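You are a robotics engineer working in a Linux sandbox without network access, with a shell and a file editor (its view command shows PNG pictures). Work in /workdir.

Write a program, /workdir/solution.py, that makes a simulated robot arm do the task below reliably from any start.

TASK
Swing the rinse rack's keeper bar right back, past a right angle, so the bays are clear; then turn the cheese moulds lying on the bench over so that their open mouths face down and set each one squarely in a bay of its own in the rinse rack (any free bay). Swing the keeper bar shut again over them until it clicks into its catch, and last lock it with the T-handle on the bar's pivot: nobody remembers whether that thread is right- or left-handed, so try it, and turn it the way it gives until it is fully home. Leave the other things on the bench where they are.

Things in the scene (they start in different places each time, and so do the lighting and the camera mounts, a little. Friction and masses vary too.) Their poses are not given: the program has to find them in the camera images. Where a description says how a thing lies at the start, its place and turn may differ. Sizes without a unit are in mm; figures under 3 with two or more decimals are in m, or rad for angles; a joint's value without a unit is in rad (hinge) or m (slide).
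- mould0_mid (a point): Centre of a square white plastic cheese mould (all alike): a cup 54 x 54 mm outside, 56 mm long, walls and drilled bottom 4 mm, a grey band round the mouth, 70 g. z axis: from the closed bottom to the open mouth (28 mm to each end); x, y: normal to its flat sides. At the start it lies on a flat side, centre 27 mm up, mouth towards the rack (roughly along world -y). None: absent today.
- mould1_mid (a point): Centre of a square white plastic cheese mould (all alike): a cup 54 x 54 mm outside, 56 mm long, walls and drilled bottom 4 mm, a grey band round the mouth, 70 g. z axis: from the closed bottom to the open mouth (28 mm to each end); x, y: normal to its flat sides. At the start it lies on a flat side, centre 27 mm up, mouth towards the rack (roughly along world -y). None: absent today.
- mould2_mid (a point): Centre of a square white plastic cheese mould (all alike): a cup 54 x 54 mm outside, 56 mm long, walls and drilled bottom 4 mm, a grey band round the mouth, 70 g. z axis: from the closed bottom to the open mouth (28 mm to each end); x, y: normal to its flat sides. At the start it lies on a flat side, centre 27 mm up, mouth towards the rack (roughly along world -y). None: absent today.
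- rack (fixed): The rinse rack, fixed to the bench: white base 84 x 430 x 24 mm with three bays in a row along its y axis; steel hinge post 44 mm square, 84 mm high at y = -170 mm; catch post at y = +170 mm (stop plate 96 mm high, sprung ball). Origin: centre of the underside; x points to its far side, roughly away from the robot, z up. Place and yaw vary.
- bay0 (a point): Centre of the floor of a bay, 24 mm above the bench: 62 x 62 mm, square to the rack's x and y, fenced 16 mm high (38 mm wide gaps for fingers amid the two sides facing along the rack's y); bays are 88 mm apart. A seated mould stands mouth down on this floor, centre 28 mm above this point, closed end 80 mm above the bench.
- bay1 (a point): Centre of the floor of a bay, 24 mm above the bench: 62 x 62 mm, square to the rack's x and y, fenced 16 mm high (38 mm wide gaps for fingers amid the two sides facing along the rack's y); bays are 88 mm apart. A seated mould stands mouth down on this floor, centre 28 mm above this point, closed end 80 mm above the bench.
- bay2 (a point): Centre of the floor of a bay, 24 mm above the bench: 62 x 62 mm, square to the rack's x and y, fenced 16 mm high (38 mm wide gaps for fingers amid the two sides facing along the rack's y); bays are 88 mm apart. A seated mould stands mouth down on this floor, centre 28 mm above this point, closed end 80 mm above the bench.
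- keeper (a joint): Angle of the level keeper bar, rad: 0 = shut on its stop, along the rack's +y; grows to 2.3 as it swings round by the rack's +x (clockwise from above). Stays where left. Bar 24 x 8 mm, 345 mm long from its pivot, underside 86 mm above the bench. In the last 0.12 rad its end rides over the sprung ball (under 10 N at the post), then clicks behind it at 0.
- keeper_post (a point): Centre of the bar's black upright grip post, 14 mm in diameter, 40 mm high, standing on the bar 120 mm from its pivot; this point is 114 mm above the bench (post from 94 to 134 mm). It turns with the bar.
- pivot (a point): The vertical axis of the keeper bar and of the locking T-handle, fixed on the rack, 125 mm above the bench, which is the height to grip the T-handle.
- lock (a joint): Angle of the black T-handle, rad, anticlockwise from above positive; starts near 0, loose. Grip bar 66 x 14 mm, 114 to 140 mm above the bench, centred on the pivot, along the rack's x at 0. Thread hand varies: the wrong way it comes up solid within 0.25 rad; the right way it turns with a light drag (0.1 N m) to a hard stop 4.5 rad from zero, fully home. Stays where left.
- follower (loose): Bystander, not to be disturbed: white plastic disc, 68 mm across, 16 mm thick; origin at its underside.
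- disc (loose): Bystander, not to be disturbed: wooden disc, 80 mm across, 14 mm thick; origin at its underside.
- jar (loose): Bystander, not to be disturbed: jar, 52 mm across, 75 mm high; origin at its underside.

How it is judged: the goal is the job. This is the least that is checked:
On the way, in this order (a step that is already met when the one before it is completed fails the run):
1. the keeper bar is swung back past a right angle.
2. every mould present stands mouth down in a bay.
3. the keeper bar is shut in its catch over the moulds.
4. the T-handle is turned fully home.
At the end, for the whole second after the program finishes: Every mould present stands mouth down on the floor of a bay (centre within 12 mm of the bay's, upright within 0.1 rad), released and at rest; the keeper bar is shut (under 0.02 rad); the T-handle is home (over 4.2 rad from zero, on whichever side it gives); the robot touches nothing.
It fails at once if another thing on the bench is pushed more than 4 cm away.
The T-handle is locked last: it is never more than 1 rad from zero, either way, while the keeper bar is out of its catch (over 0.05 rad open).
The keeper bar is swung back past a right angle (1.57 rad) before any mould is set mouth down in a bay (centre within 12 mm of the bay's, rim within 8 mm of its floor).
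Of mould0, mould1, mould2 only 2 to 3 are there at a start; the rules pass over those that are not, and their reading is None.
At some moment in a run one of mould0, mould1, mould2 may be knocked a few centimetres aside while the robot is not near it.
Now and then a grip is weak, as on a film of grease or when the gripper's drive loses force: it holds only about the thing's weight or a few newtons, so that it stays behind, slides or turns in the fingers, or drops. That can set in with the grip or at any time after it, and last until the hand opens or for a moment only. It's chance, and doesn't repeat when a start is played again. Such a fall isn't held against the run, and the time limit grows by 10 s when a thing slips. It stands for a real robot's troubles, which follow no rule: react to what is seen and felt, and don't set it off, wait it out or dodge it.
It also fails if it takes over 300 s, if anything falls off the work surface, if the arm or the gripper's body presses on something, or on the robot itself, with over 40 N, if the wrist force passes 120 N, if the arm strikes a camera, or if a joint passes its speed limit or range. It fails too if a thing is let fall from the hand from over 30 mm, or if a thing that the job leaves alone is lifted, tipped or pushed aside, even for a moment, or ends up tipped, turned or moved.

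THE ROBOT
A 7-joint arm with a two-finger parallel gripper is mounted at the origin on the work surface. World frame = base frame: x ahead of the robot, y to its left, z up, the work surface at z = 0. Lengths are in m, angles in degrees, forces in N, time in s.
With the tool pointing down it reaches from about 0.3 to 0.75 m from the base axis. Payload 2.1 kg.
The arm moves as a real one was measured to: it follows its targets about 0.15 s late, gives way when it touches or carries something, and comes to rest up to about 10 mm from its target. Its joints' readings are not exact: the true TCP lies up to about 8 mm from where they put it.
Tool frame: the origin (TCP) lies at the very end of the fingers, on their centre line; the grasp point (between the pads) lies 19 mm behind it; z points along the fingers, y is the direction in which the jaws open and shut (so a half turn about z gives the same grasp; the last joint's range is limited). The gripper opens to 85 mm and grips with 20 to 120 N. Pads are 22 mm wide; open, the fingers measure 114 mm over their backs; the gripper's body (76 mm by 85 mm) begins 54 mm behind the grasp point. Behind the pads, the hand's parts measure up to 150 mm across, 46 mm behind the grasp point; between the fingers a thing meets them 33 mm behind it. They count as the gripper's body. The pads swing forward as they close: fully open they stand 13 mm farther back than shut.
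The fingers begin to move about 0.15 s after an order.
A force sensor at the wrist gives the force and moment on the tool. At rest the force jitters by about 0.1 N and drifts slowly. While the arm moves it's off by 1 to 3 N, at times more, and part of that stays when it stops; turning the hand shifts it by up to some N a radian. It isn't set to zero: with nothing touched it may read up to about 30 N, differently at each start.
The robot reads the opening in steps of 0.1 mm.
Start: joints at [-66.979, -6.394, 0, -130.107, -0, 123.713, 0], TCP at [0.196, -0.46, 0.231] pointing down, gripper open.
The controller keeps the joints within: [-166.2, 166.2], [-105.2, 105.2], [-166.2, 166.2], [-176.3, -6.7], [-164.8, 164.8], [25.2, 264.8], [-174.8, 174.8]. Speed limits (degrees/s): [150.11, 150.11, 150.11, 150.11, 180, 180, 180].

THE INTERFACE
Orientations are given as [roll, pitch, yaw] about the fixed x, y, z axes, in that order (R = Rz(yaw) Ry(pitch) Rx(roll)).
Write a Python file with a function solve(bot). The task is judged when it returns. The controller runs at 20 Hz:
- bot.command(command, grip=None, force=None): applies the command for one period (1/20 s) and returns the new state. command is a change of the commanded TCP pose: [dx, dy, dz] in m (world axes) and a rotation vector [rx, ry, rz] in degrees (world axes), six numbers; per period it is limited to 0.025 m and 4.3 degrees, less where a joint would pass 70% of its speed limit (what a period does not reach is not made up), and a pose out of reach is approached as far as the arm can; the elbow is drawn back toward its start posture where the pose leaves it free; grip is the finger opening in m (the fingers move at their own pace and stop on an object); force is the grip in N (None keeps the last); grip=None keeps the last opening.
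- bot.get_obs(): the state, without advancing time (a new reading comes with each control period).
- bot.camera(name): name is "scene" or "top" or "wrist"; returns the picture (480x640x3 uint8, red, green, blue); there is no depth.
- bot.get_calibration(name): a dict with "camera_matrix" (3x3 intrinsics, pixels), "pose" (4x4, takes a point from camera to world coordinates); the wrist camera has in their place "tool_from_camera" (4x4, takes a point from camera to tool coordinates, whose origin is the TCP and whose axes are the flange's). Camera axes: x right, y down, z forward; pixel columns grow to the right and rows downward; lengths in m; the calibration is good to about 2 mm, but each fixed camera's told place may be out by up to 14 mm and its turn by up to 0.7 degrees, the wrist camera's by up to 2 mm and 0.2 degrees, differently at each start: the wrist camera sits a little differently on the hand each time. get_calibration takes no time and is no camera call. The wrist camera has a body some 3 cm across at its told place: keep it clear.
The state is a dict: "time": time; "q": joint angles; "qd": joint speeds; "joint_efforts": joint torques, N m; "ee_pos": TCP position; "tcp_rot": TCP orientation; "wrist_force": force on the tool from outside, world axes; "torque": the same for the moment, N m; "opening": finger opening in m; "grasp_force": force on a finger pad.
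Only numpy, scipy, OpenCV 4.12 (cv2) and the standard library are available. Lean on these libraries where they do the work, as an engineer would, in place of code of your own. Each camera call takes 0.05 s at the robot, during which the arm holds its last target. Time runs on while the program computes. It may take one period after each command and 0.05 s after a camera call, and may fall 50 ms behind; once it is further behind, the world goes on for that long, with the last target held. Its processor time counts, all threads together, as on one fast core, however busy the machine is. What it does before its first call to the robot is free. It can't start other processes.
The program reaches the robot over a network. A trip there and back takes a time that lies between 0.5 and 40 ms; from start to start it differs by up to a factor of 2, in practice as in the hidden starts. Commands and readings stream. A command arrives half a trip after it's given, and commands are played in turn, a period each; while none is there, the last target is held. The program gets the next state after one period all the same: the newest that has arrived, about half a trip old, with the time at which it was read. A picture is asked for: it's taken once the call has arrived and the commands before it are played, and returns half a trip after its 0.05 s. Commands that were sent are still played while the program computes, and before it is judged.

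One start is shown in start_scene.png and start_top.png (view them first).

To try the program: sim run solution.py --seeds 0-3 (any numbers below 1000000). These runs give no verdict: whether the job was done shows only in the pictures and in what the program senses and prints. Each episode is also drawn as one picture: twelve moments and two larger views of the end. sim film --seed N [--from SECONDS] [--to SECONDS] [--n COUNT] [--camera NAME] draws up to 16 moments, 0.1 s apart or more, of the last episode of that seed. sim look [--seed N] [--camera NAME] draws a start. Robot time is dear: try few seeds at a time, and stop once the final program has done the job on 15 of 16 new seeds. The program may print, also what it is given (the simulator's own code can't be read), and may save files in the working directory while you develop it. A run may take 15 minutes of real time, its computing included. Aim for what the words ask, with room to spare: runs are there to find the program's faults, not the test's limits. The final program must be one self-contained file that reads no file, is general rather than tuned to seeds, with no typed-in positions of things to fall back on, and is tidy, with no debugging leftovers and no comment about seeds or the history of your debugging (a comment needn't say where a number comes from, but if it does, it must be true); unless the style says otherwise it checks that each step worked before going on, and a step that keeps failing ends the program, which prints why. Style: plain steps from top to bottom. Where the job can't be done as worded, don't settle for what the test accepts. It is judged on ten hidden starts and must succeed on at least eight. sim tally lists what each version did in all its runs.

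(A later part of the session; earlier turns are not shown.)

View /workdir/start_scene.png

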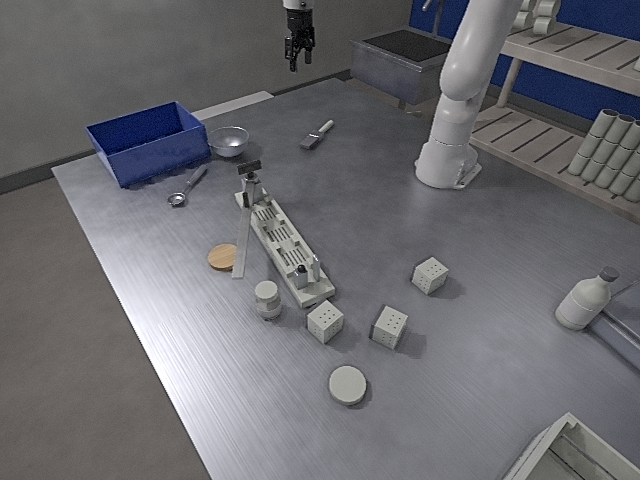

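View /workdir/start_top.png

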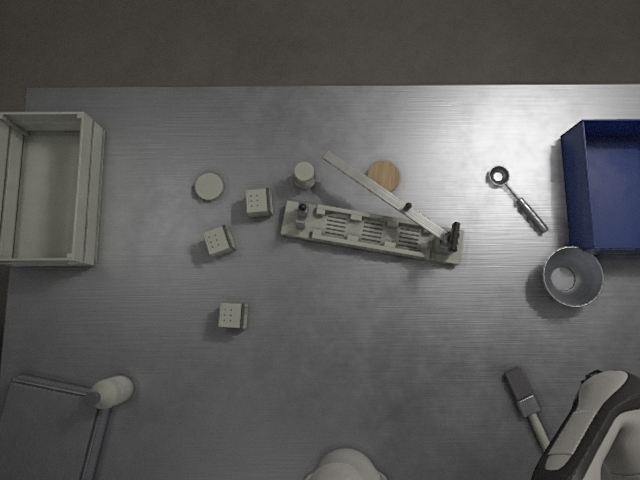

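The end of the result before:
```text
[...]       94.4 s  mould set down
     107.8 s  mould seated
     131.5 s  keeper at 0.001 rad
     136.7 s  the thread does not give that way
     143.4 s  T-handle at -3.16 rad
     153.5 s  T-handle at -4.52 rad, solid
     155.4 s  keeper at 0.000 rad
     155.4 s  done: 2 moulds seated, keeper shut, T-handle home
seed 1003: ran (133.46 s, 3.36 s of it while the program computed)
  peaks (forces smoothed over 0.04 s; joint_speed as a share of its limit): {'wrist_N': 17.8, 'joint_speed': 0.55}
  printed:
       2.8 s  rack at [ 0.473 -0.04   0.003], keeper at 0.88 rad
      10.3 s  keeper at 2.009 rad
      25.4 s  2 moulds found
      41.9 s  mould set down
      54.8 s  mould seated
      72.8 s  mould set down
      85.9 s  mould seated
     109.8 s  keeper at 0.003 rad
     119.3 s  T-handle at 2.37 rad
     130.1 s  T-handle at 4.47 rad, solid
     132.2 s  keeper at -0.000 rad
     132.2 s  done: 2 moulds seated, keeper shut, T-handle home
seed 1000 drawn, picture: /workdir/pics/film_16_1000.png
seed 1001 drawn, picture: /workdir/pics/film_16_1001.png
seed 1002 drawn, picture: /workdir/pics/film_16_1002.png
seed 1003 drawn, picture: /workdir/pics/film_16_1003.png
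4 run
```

```bash
cd /workdir; cat > ends.py <<'E'
import sys,cv2,glob,subprocess,numpy as np
rows=[]
for s in sys.argv[1:]:
    f=sorted(glob.glob(f'pics/film_*_{s}.png'),key=lambda x:int(x.split('_')[1]))[-1];im=cv2.imread(f)
    st=cv2.resize(cv2.imread(subprocess.run(['sim','look','--seed',s,'--camera','top'],capture_output=True,text=True).stdout.split()[-1]),(600,450),interpolation=cv2.INTER_AREA)
    rows.append(np.hstack([cv2.putText(st,s,(10,30),0,1,(0,255,255),2),im[675:1125,600:],im[675:1125,:600]]))
cv2.imwrite('m.png',np.vstack(rows))
E
python3 ends.py 1000 1001 1002 1003; cat > t9.py <<'E'
from solution import *
import pickle
cal=pickle.load(open('d/run_5031.pkl','rb'))[0]['top'];out=[]
for i in range(40):
    im=cv2.imread(f'tops/{i}.png');v=View(im[...,::-1].copy(),cal['camera_matrix'],cal['pose']);r=find_rack(v)
    cv2.polylines(im,[np.int32(v.project(apply(r,[(-.042,-.215,.024),(.042,-.215,.024),(.042,.215,.024),(-.042,.215,.024)])))],True,(0,0,255));out.append(im[160:340,220:520])
cv2.imwrite('m2.png',np.vstack([np.hstack(out[i:i+5]) for i in range(0,40,5)]))
E
python3 t9.py
```

View /workdir/m.png

View /workdir/m2.png

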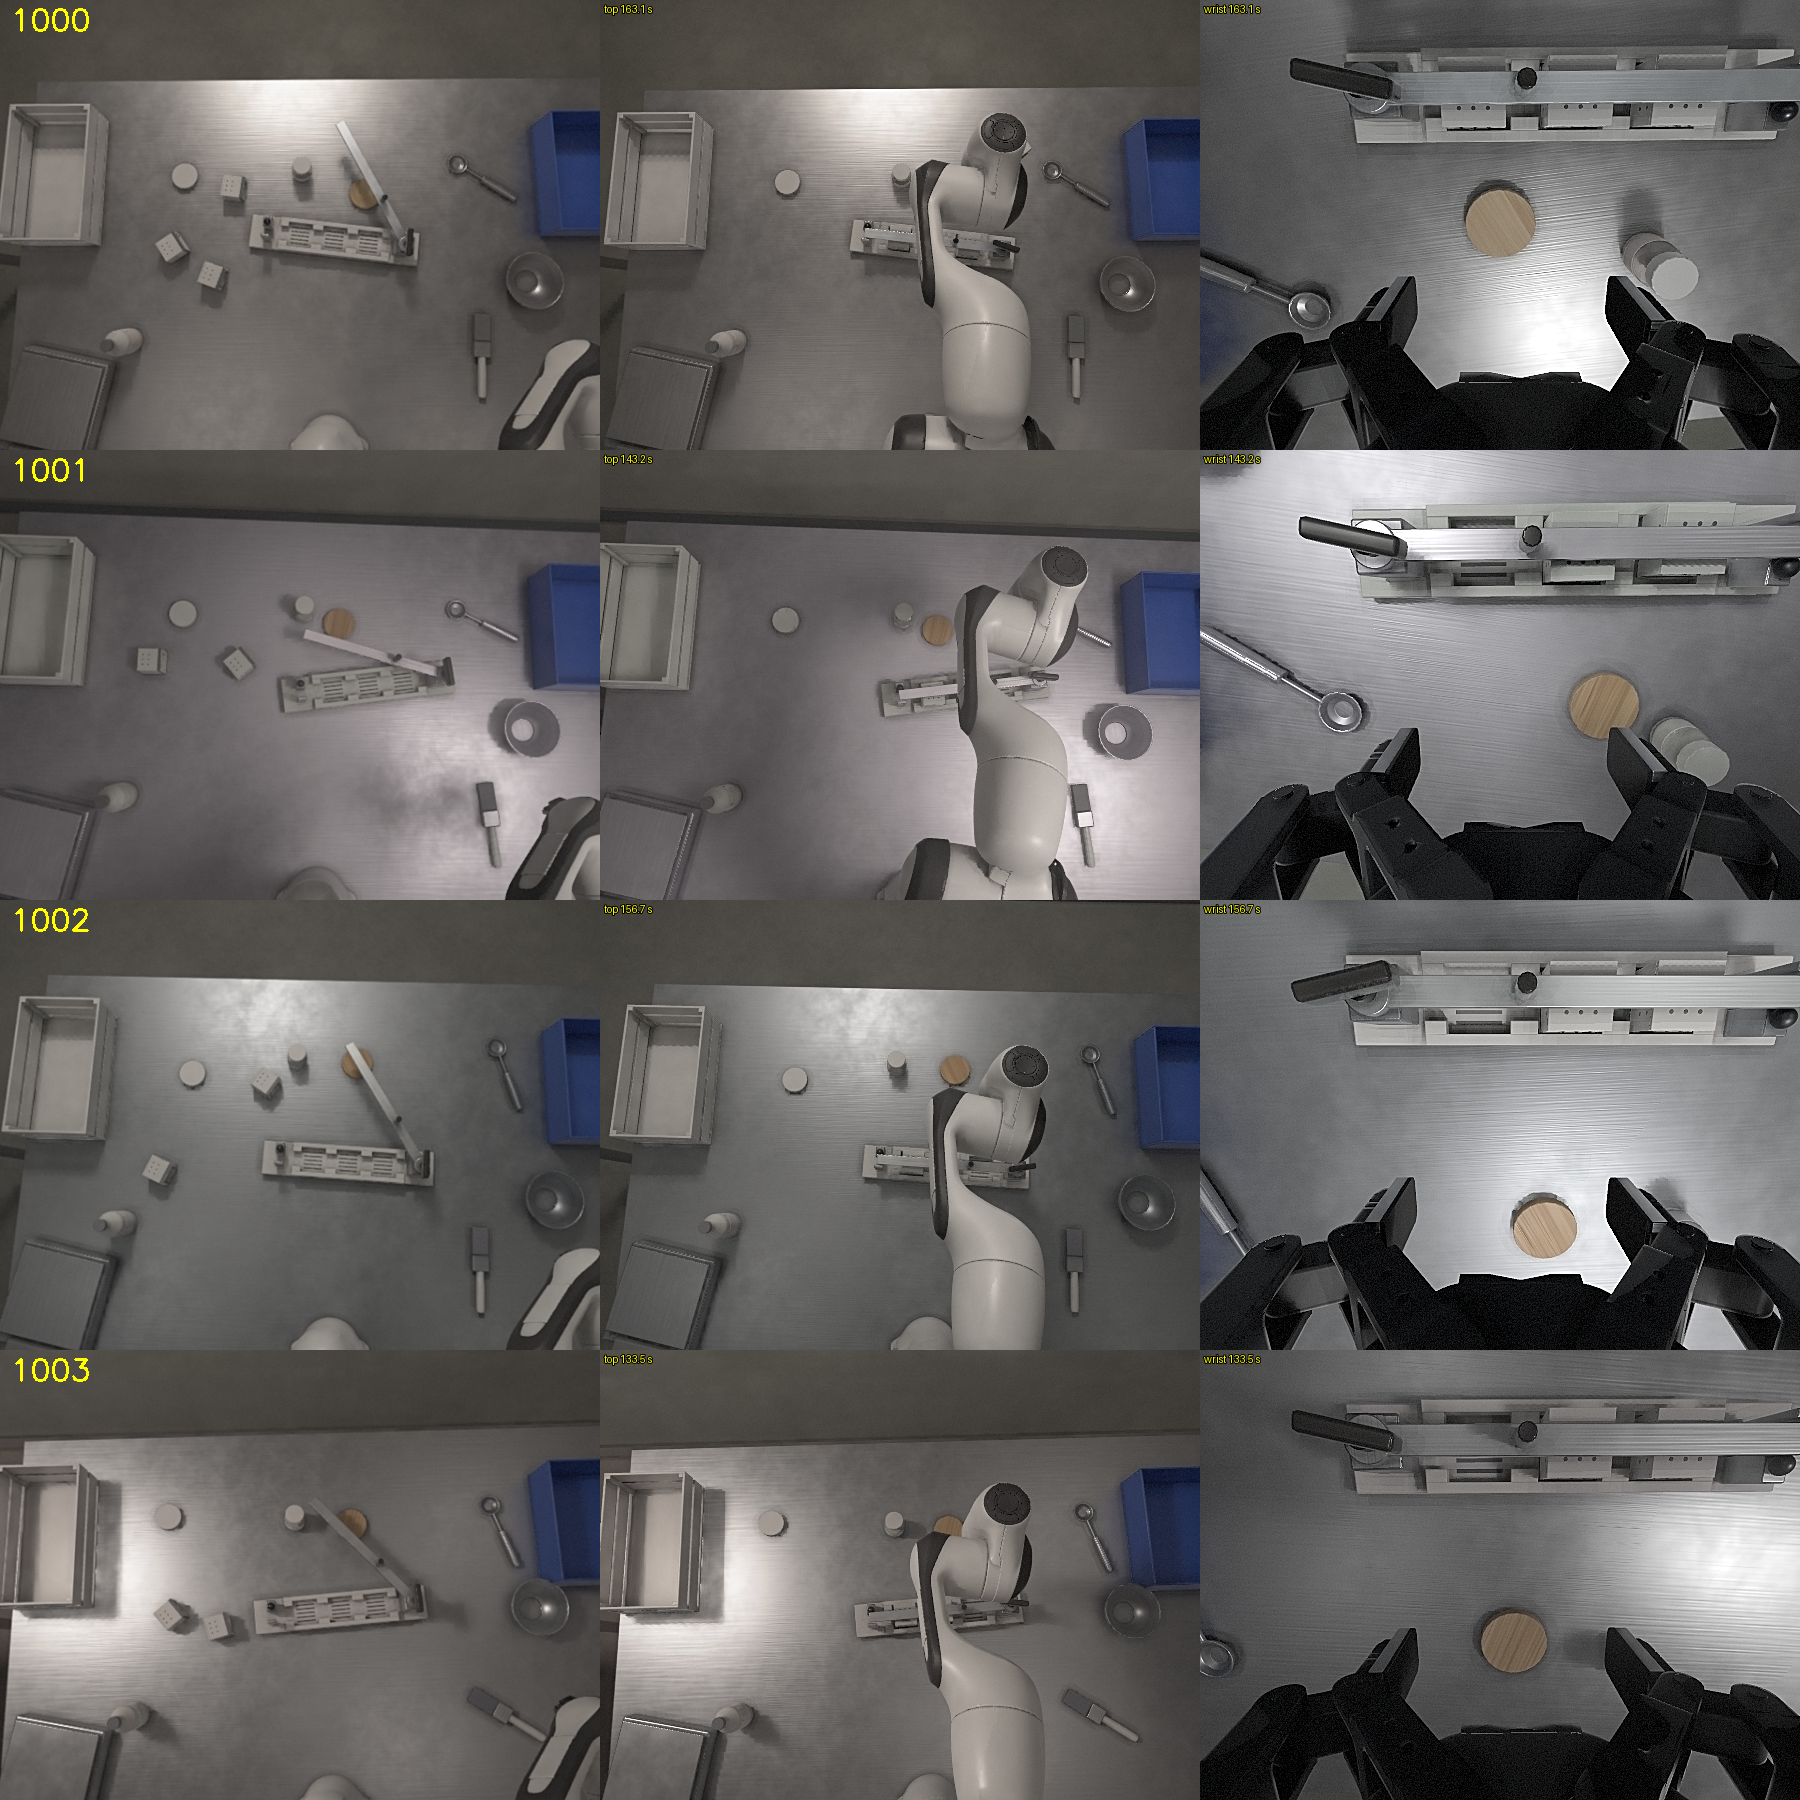

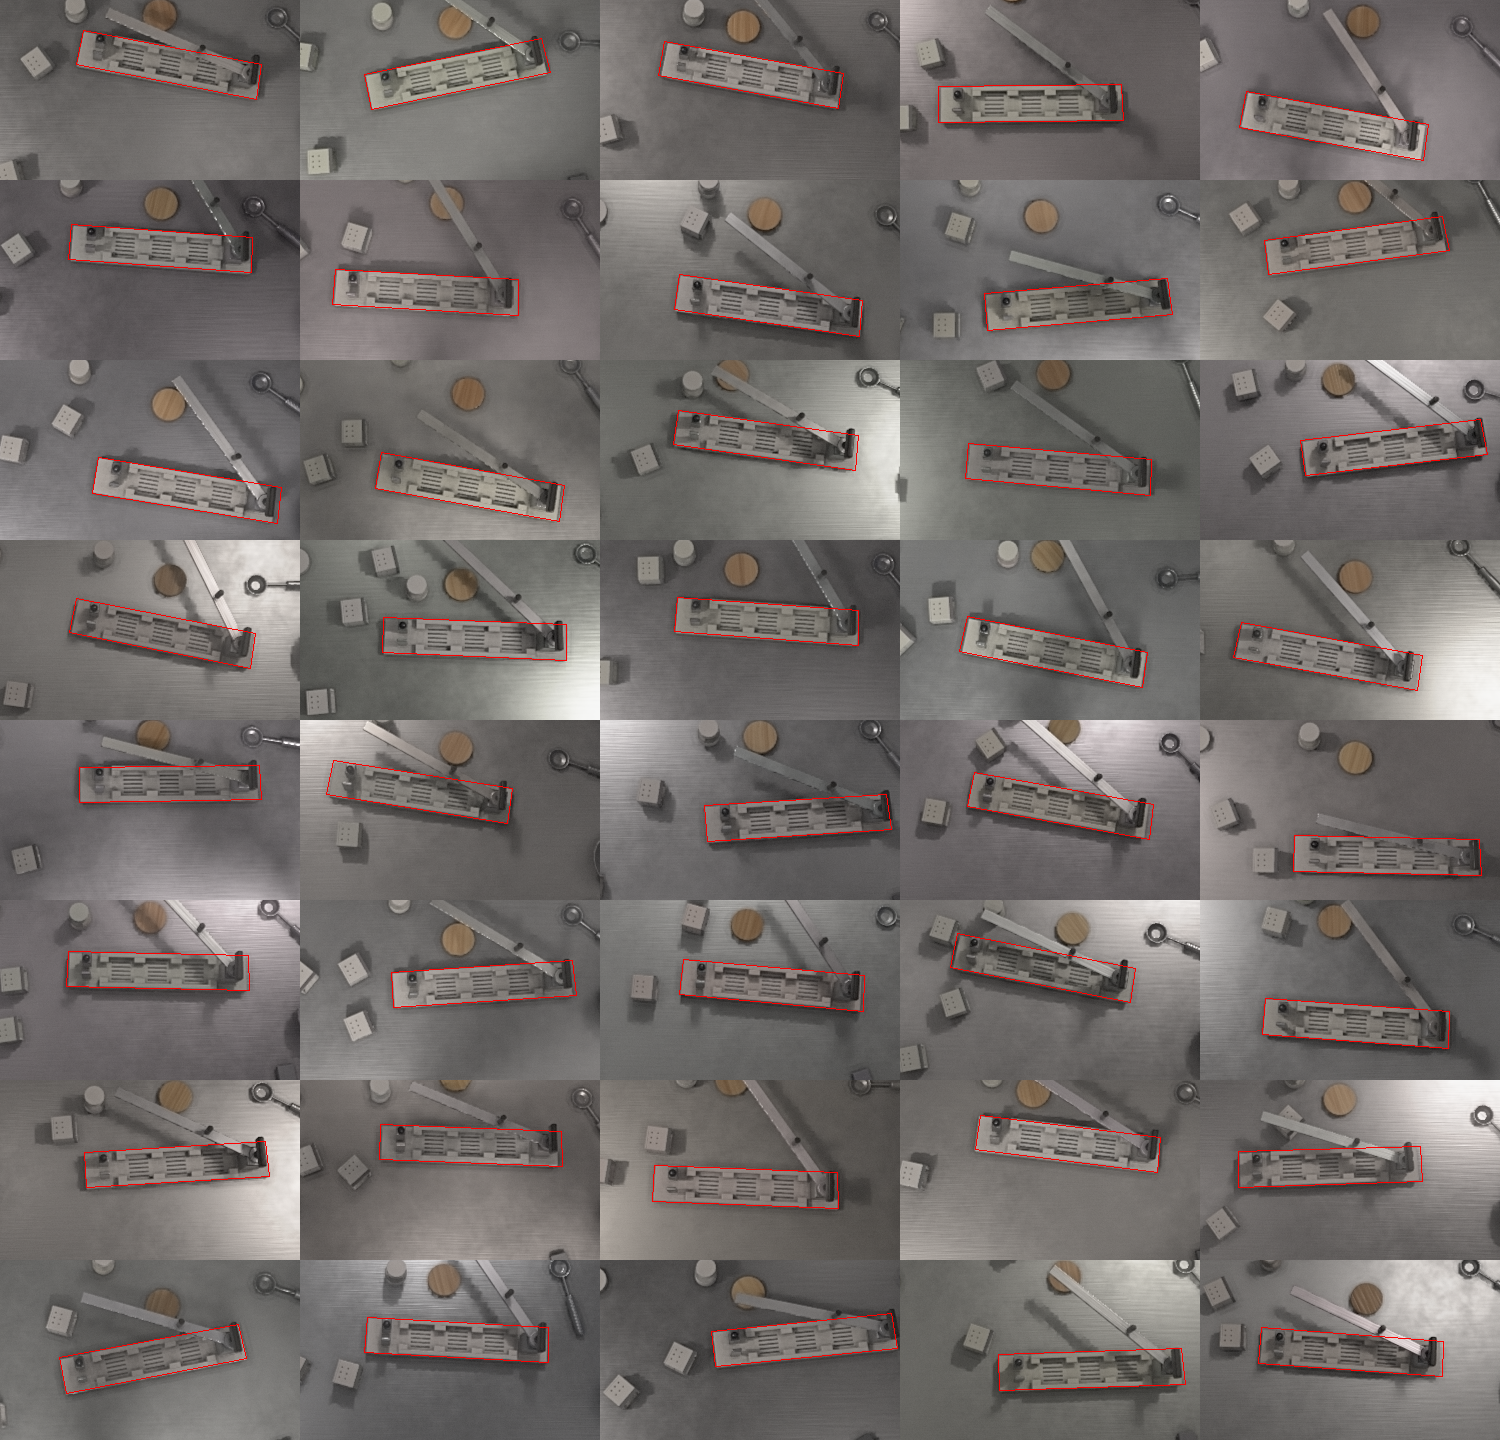

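```bash
cd /workdir; python3 - <<'E'
import pickle,numpy as np
cal,shots,log=pickle.load(open('d/run_2100.pkl','rb'))
lim=np.array([150]*4+[180]*3)
for c,g,o in log:
    if (abs(o['qd'])/lim).max()>.58: print(round(o['time'],2),int(np.argmax(abs(o['qd'])/lim))+1,round((abs(o['qd'])/lim).max(),2),o['ee_pos'].round(3),o['tcp_rot'].round(),o['q'].round())
E
```

```bash
cd /workdir; sim run solution.py --seeds 1004-1009; python3 ends.py 1004 1005 1006 1007 1008 1009
```

View /workdir/m.png

```text
109.42 7 0.58 [ 0.527 -0.     0.116] [180. -15.  13.] [   0.    3.   -1. -145.    9.  161.  -22.]
109.47 7 0.65 [0.523 0.    0.116] [180. -16.  15.] [   0.    2.   -0. -147.   14.  164.  -27.]
109.53 7 0.69 [ 0.519 -0.001  0.117] [180. -18.  16.] [   0.    1.    0. -148.   19.  166.  -33.]
109.58 7 0.7 [ 0.516 -0.002  0.117] [180. -20.  17.] [   1.    0.    0. -150.   25.  168.  -39.]
109.62 7 0.71 [ 0.513 -0.003  0.118] [180. -21.  18.] [   1.   -0.    0. -151.   31.  169.  -46.]
109.67 7 0.71 [ 0.511 -0.004  0.119] [180. -22.  19.] [   2.   -1.    0. -151.   37.  170.  -52.]
109.72 7 0.7 [ 0.508 -0.005  0.119] [180. -24.  20.] [   2.   -1.    0. -152.   43.  171.  -58.]
109.78 7 0.68 [ 0.507 -0.004  0.119] [180. -25.  20.] [   3.   -1.    0. -152.   50.  171.  -65.]
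109.83 7 0.64 [ 0.505 -0.004  0.119] [180. -26.  21.] [   4.   -1.    0. -152.   55.  172.  -71.]
```

```text
seed 1004: ran (164.17 s, 4.58 s of it while the program computed)
  peaks (forces smoothed over 0.04 s; joint_speed as a share of its limit): {'wrist_N': 18.15, 'joint_speed': 0.53}
  printed:
       3.0 s  rack at [ 0.563 -0.125  0.004], keeper at 0.59 rad
      11.4 s  keeper at 2.005 rad
      26.4 s  3 moulds found
      34.8 s  the grip is weak or the mould slipped as it was lifted
      54.4 s  mould set down
      66.9 s  mould seated
      82.9 s  mould set down
      95.8 s  mould seated
     112.8 s  mould set down
     125.7 s  mould seated
     139.6 s  keeper at -0.003 rad
     144.5 s  the thread does not give that way
     151.1 s  T-handle at -3.17 rad
     161.0 s  T-handle at -4.49 rad, solid
     162.9 s  keeper at -0.002 rad
     162.9 s  done: 3 moulds seated, keeper shut, T-handle home
seed 1005: ran (164.85 s, 4.27 s of it while the program computed)
  peaks (forces smoothed over 0.04 s; joint_speed as a share of its limit): {'wrist_N': 18.16, 'joint_speed': 0.52}
  printed:
       3.0 s  rack at [ 0.523 -0.14   0.004], keeper at 0.59 rad
      11.1 s  keeper at 2.008 rad
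      26.1 s  3 moulds found
      43.1 s  mould set down
      56.0 s  mould seated
      71.6 s  mould set down
      84.3 s  mould seated
      99.0 s  mould set down
     114.0 s  mould set down
     127.2 s  mould seated
     141.1 s  keeper at 0.002 rad
     145.5 s  the thread does not give that way
     152.1 s  T-handle at -3.39 rad
     161.7 s  T-handle at -4.50 rad, solid
     163.5 s  keeper at 0.002 rad
     163.5 s  done: 3 moulds seated, keeper shut, T-handle home
seed 1006: ran (145.94 s, 3.57 s of it while the program computed)
  peaks (forces smoothed over 0.04 s; joint_speed as a share of its limit): {'wrist_N': 20.02, 'joint_speed': 0.63}
  printed:
       2.7 s  rack at [ 0.493 -0.09   0.001], keeper at 0.57 rad
      11.1 s  keeper at 2.007 rad
      26.1 s  2 moulds found
      43.0 s  mould set down
      56.4 s  mould seated
      70.6 s  mould set down
      85.3 s  mould set down
      99.0 s  mould seated
     122.5 s  keeper at 0.001 rad
     131.7 s  T-handle at 2.40 rad
     142.6 s  T-handle at 4.51 rad, solid
     144.6 s  keeper at 0.001 rad
     144.6 s  done: 2 moulds seated, keeper shut, T-handle home
seed 1007: ran (136.04 s, 3.88 s of it while the program computed)
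  peaks (forces smoothed over 0.04 s; joint_speed as a share of its limit): {'wrist_N': 18.85, 'joint_speed': 0.53}
  printed:
       3.4 s  rack at [0.552 0.014 0.003], keeper at 0.65 rad
      11.3 s  keeper at 1.999 rad
      26.0 s  2 moulds found
      43.4 s  mould set down
      55.7 s  mould seated
      71.4 s  mould set down
      83.5 s  mould seated
     107.2 s  keeper at 0.003 rad
     111.9 s  the thread does not give that way
     117.7 s  T-handle at -1.91 rad, solid
     127.2 s  T-handle at -4.14 rad, solid
     132.9 s  T-handle at -4.56 rad, solid
     134.7 s  keeper at 0.001 rad
     134.7 s  done: 2 moulds seated, keeper shut, T-handle home
seed 1008: ran (159.81 s, 3.8 s of it while the program computed)
  peaks (forces smoothed over 0.04 s; joint_speed as a share of its limit): {'wrist_N': 18.0, 'joint_speed': 0.7}
  printed:
       3.1 s  rack at [ 0.564 -0.076  0.005], keeper at 0.87 rad
      10.9 s  keeper at 2.013 rad
      26.1 s  2 moulds found
      45.3 s  mould set down
      52.0 s  the grip is weak or the mould slipped as it was lifted
      68.8 s  mould seated
      76.4 s  the grip is weak or the mould slipped as it was lifted
      96.8 s  mould set down
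     110.0 s  mould seated
     135.2 s  keeper at -0.002 rad
     140.1 s  the thread does not give that way
     146.8 s  T-handle at -3.34 rad
     156.6 s  T-handle at -4.52 rad, solid
     158.5 s  keeper at -0.006 rad
     158.5 s  done: 2 moulds seated, keeper shut, T-handle home
seed 1009: ran (176.46 s, 4.48 s of it while the program computed)
  peaks (forces smoothed over 0.04 s; joint_speed as a share of its limit): {'wrist_N': 16.96, 'joint_speed': 0.67}
  printed:
       2.6 s  rack at [ 0.462 -0.076  0.001], keeper at 0.42 rad
      11.1 s  keeper at 2.014 rad
      26.1 s  3 moulds found
      43.0 s  mould set down
      55.4 s  mould seated
      68.6 s  mould set down
      83.6 s  mould set down
      96.4 s  mould seated
     110.9 s  mould set down
     125.6 s  mould set down
     138.8 s  mould seated
     152.4 s  keeper at -0.001 rad
     157.1 s  the thread does not give that way
     163.5 s  T-handle at -3.16 rad
     173.3 s  T-handle at -4.52 rad, solid
     175.2 s  keeper at -0.001 rad
     175.2 s  done: 3 moulds seated, keeper shut, T-handle home
seed 1004 drawn, picture: /workdir/pics/film_22_1004.png
seed 1005 drawn, picture: /workdir/pics/film_22_1005.png
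seed 1006 drawn, picture: /workdir/pics/film_22_1006.png
seed 1007 drawn, picture: /workdir/pics/film_22_1007.png
seed 1008 drawn, picture: /workdir/pics/film_22_1008.png
seed 1009 drawn, picture: /workdir/pics/film_22_1009.png
6 run
```

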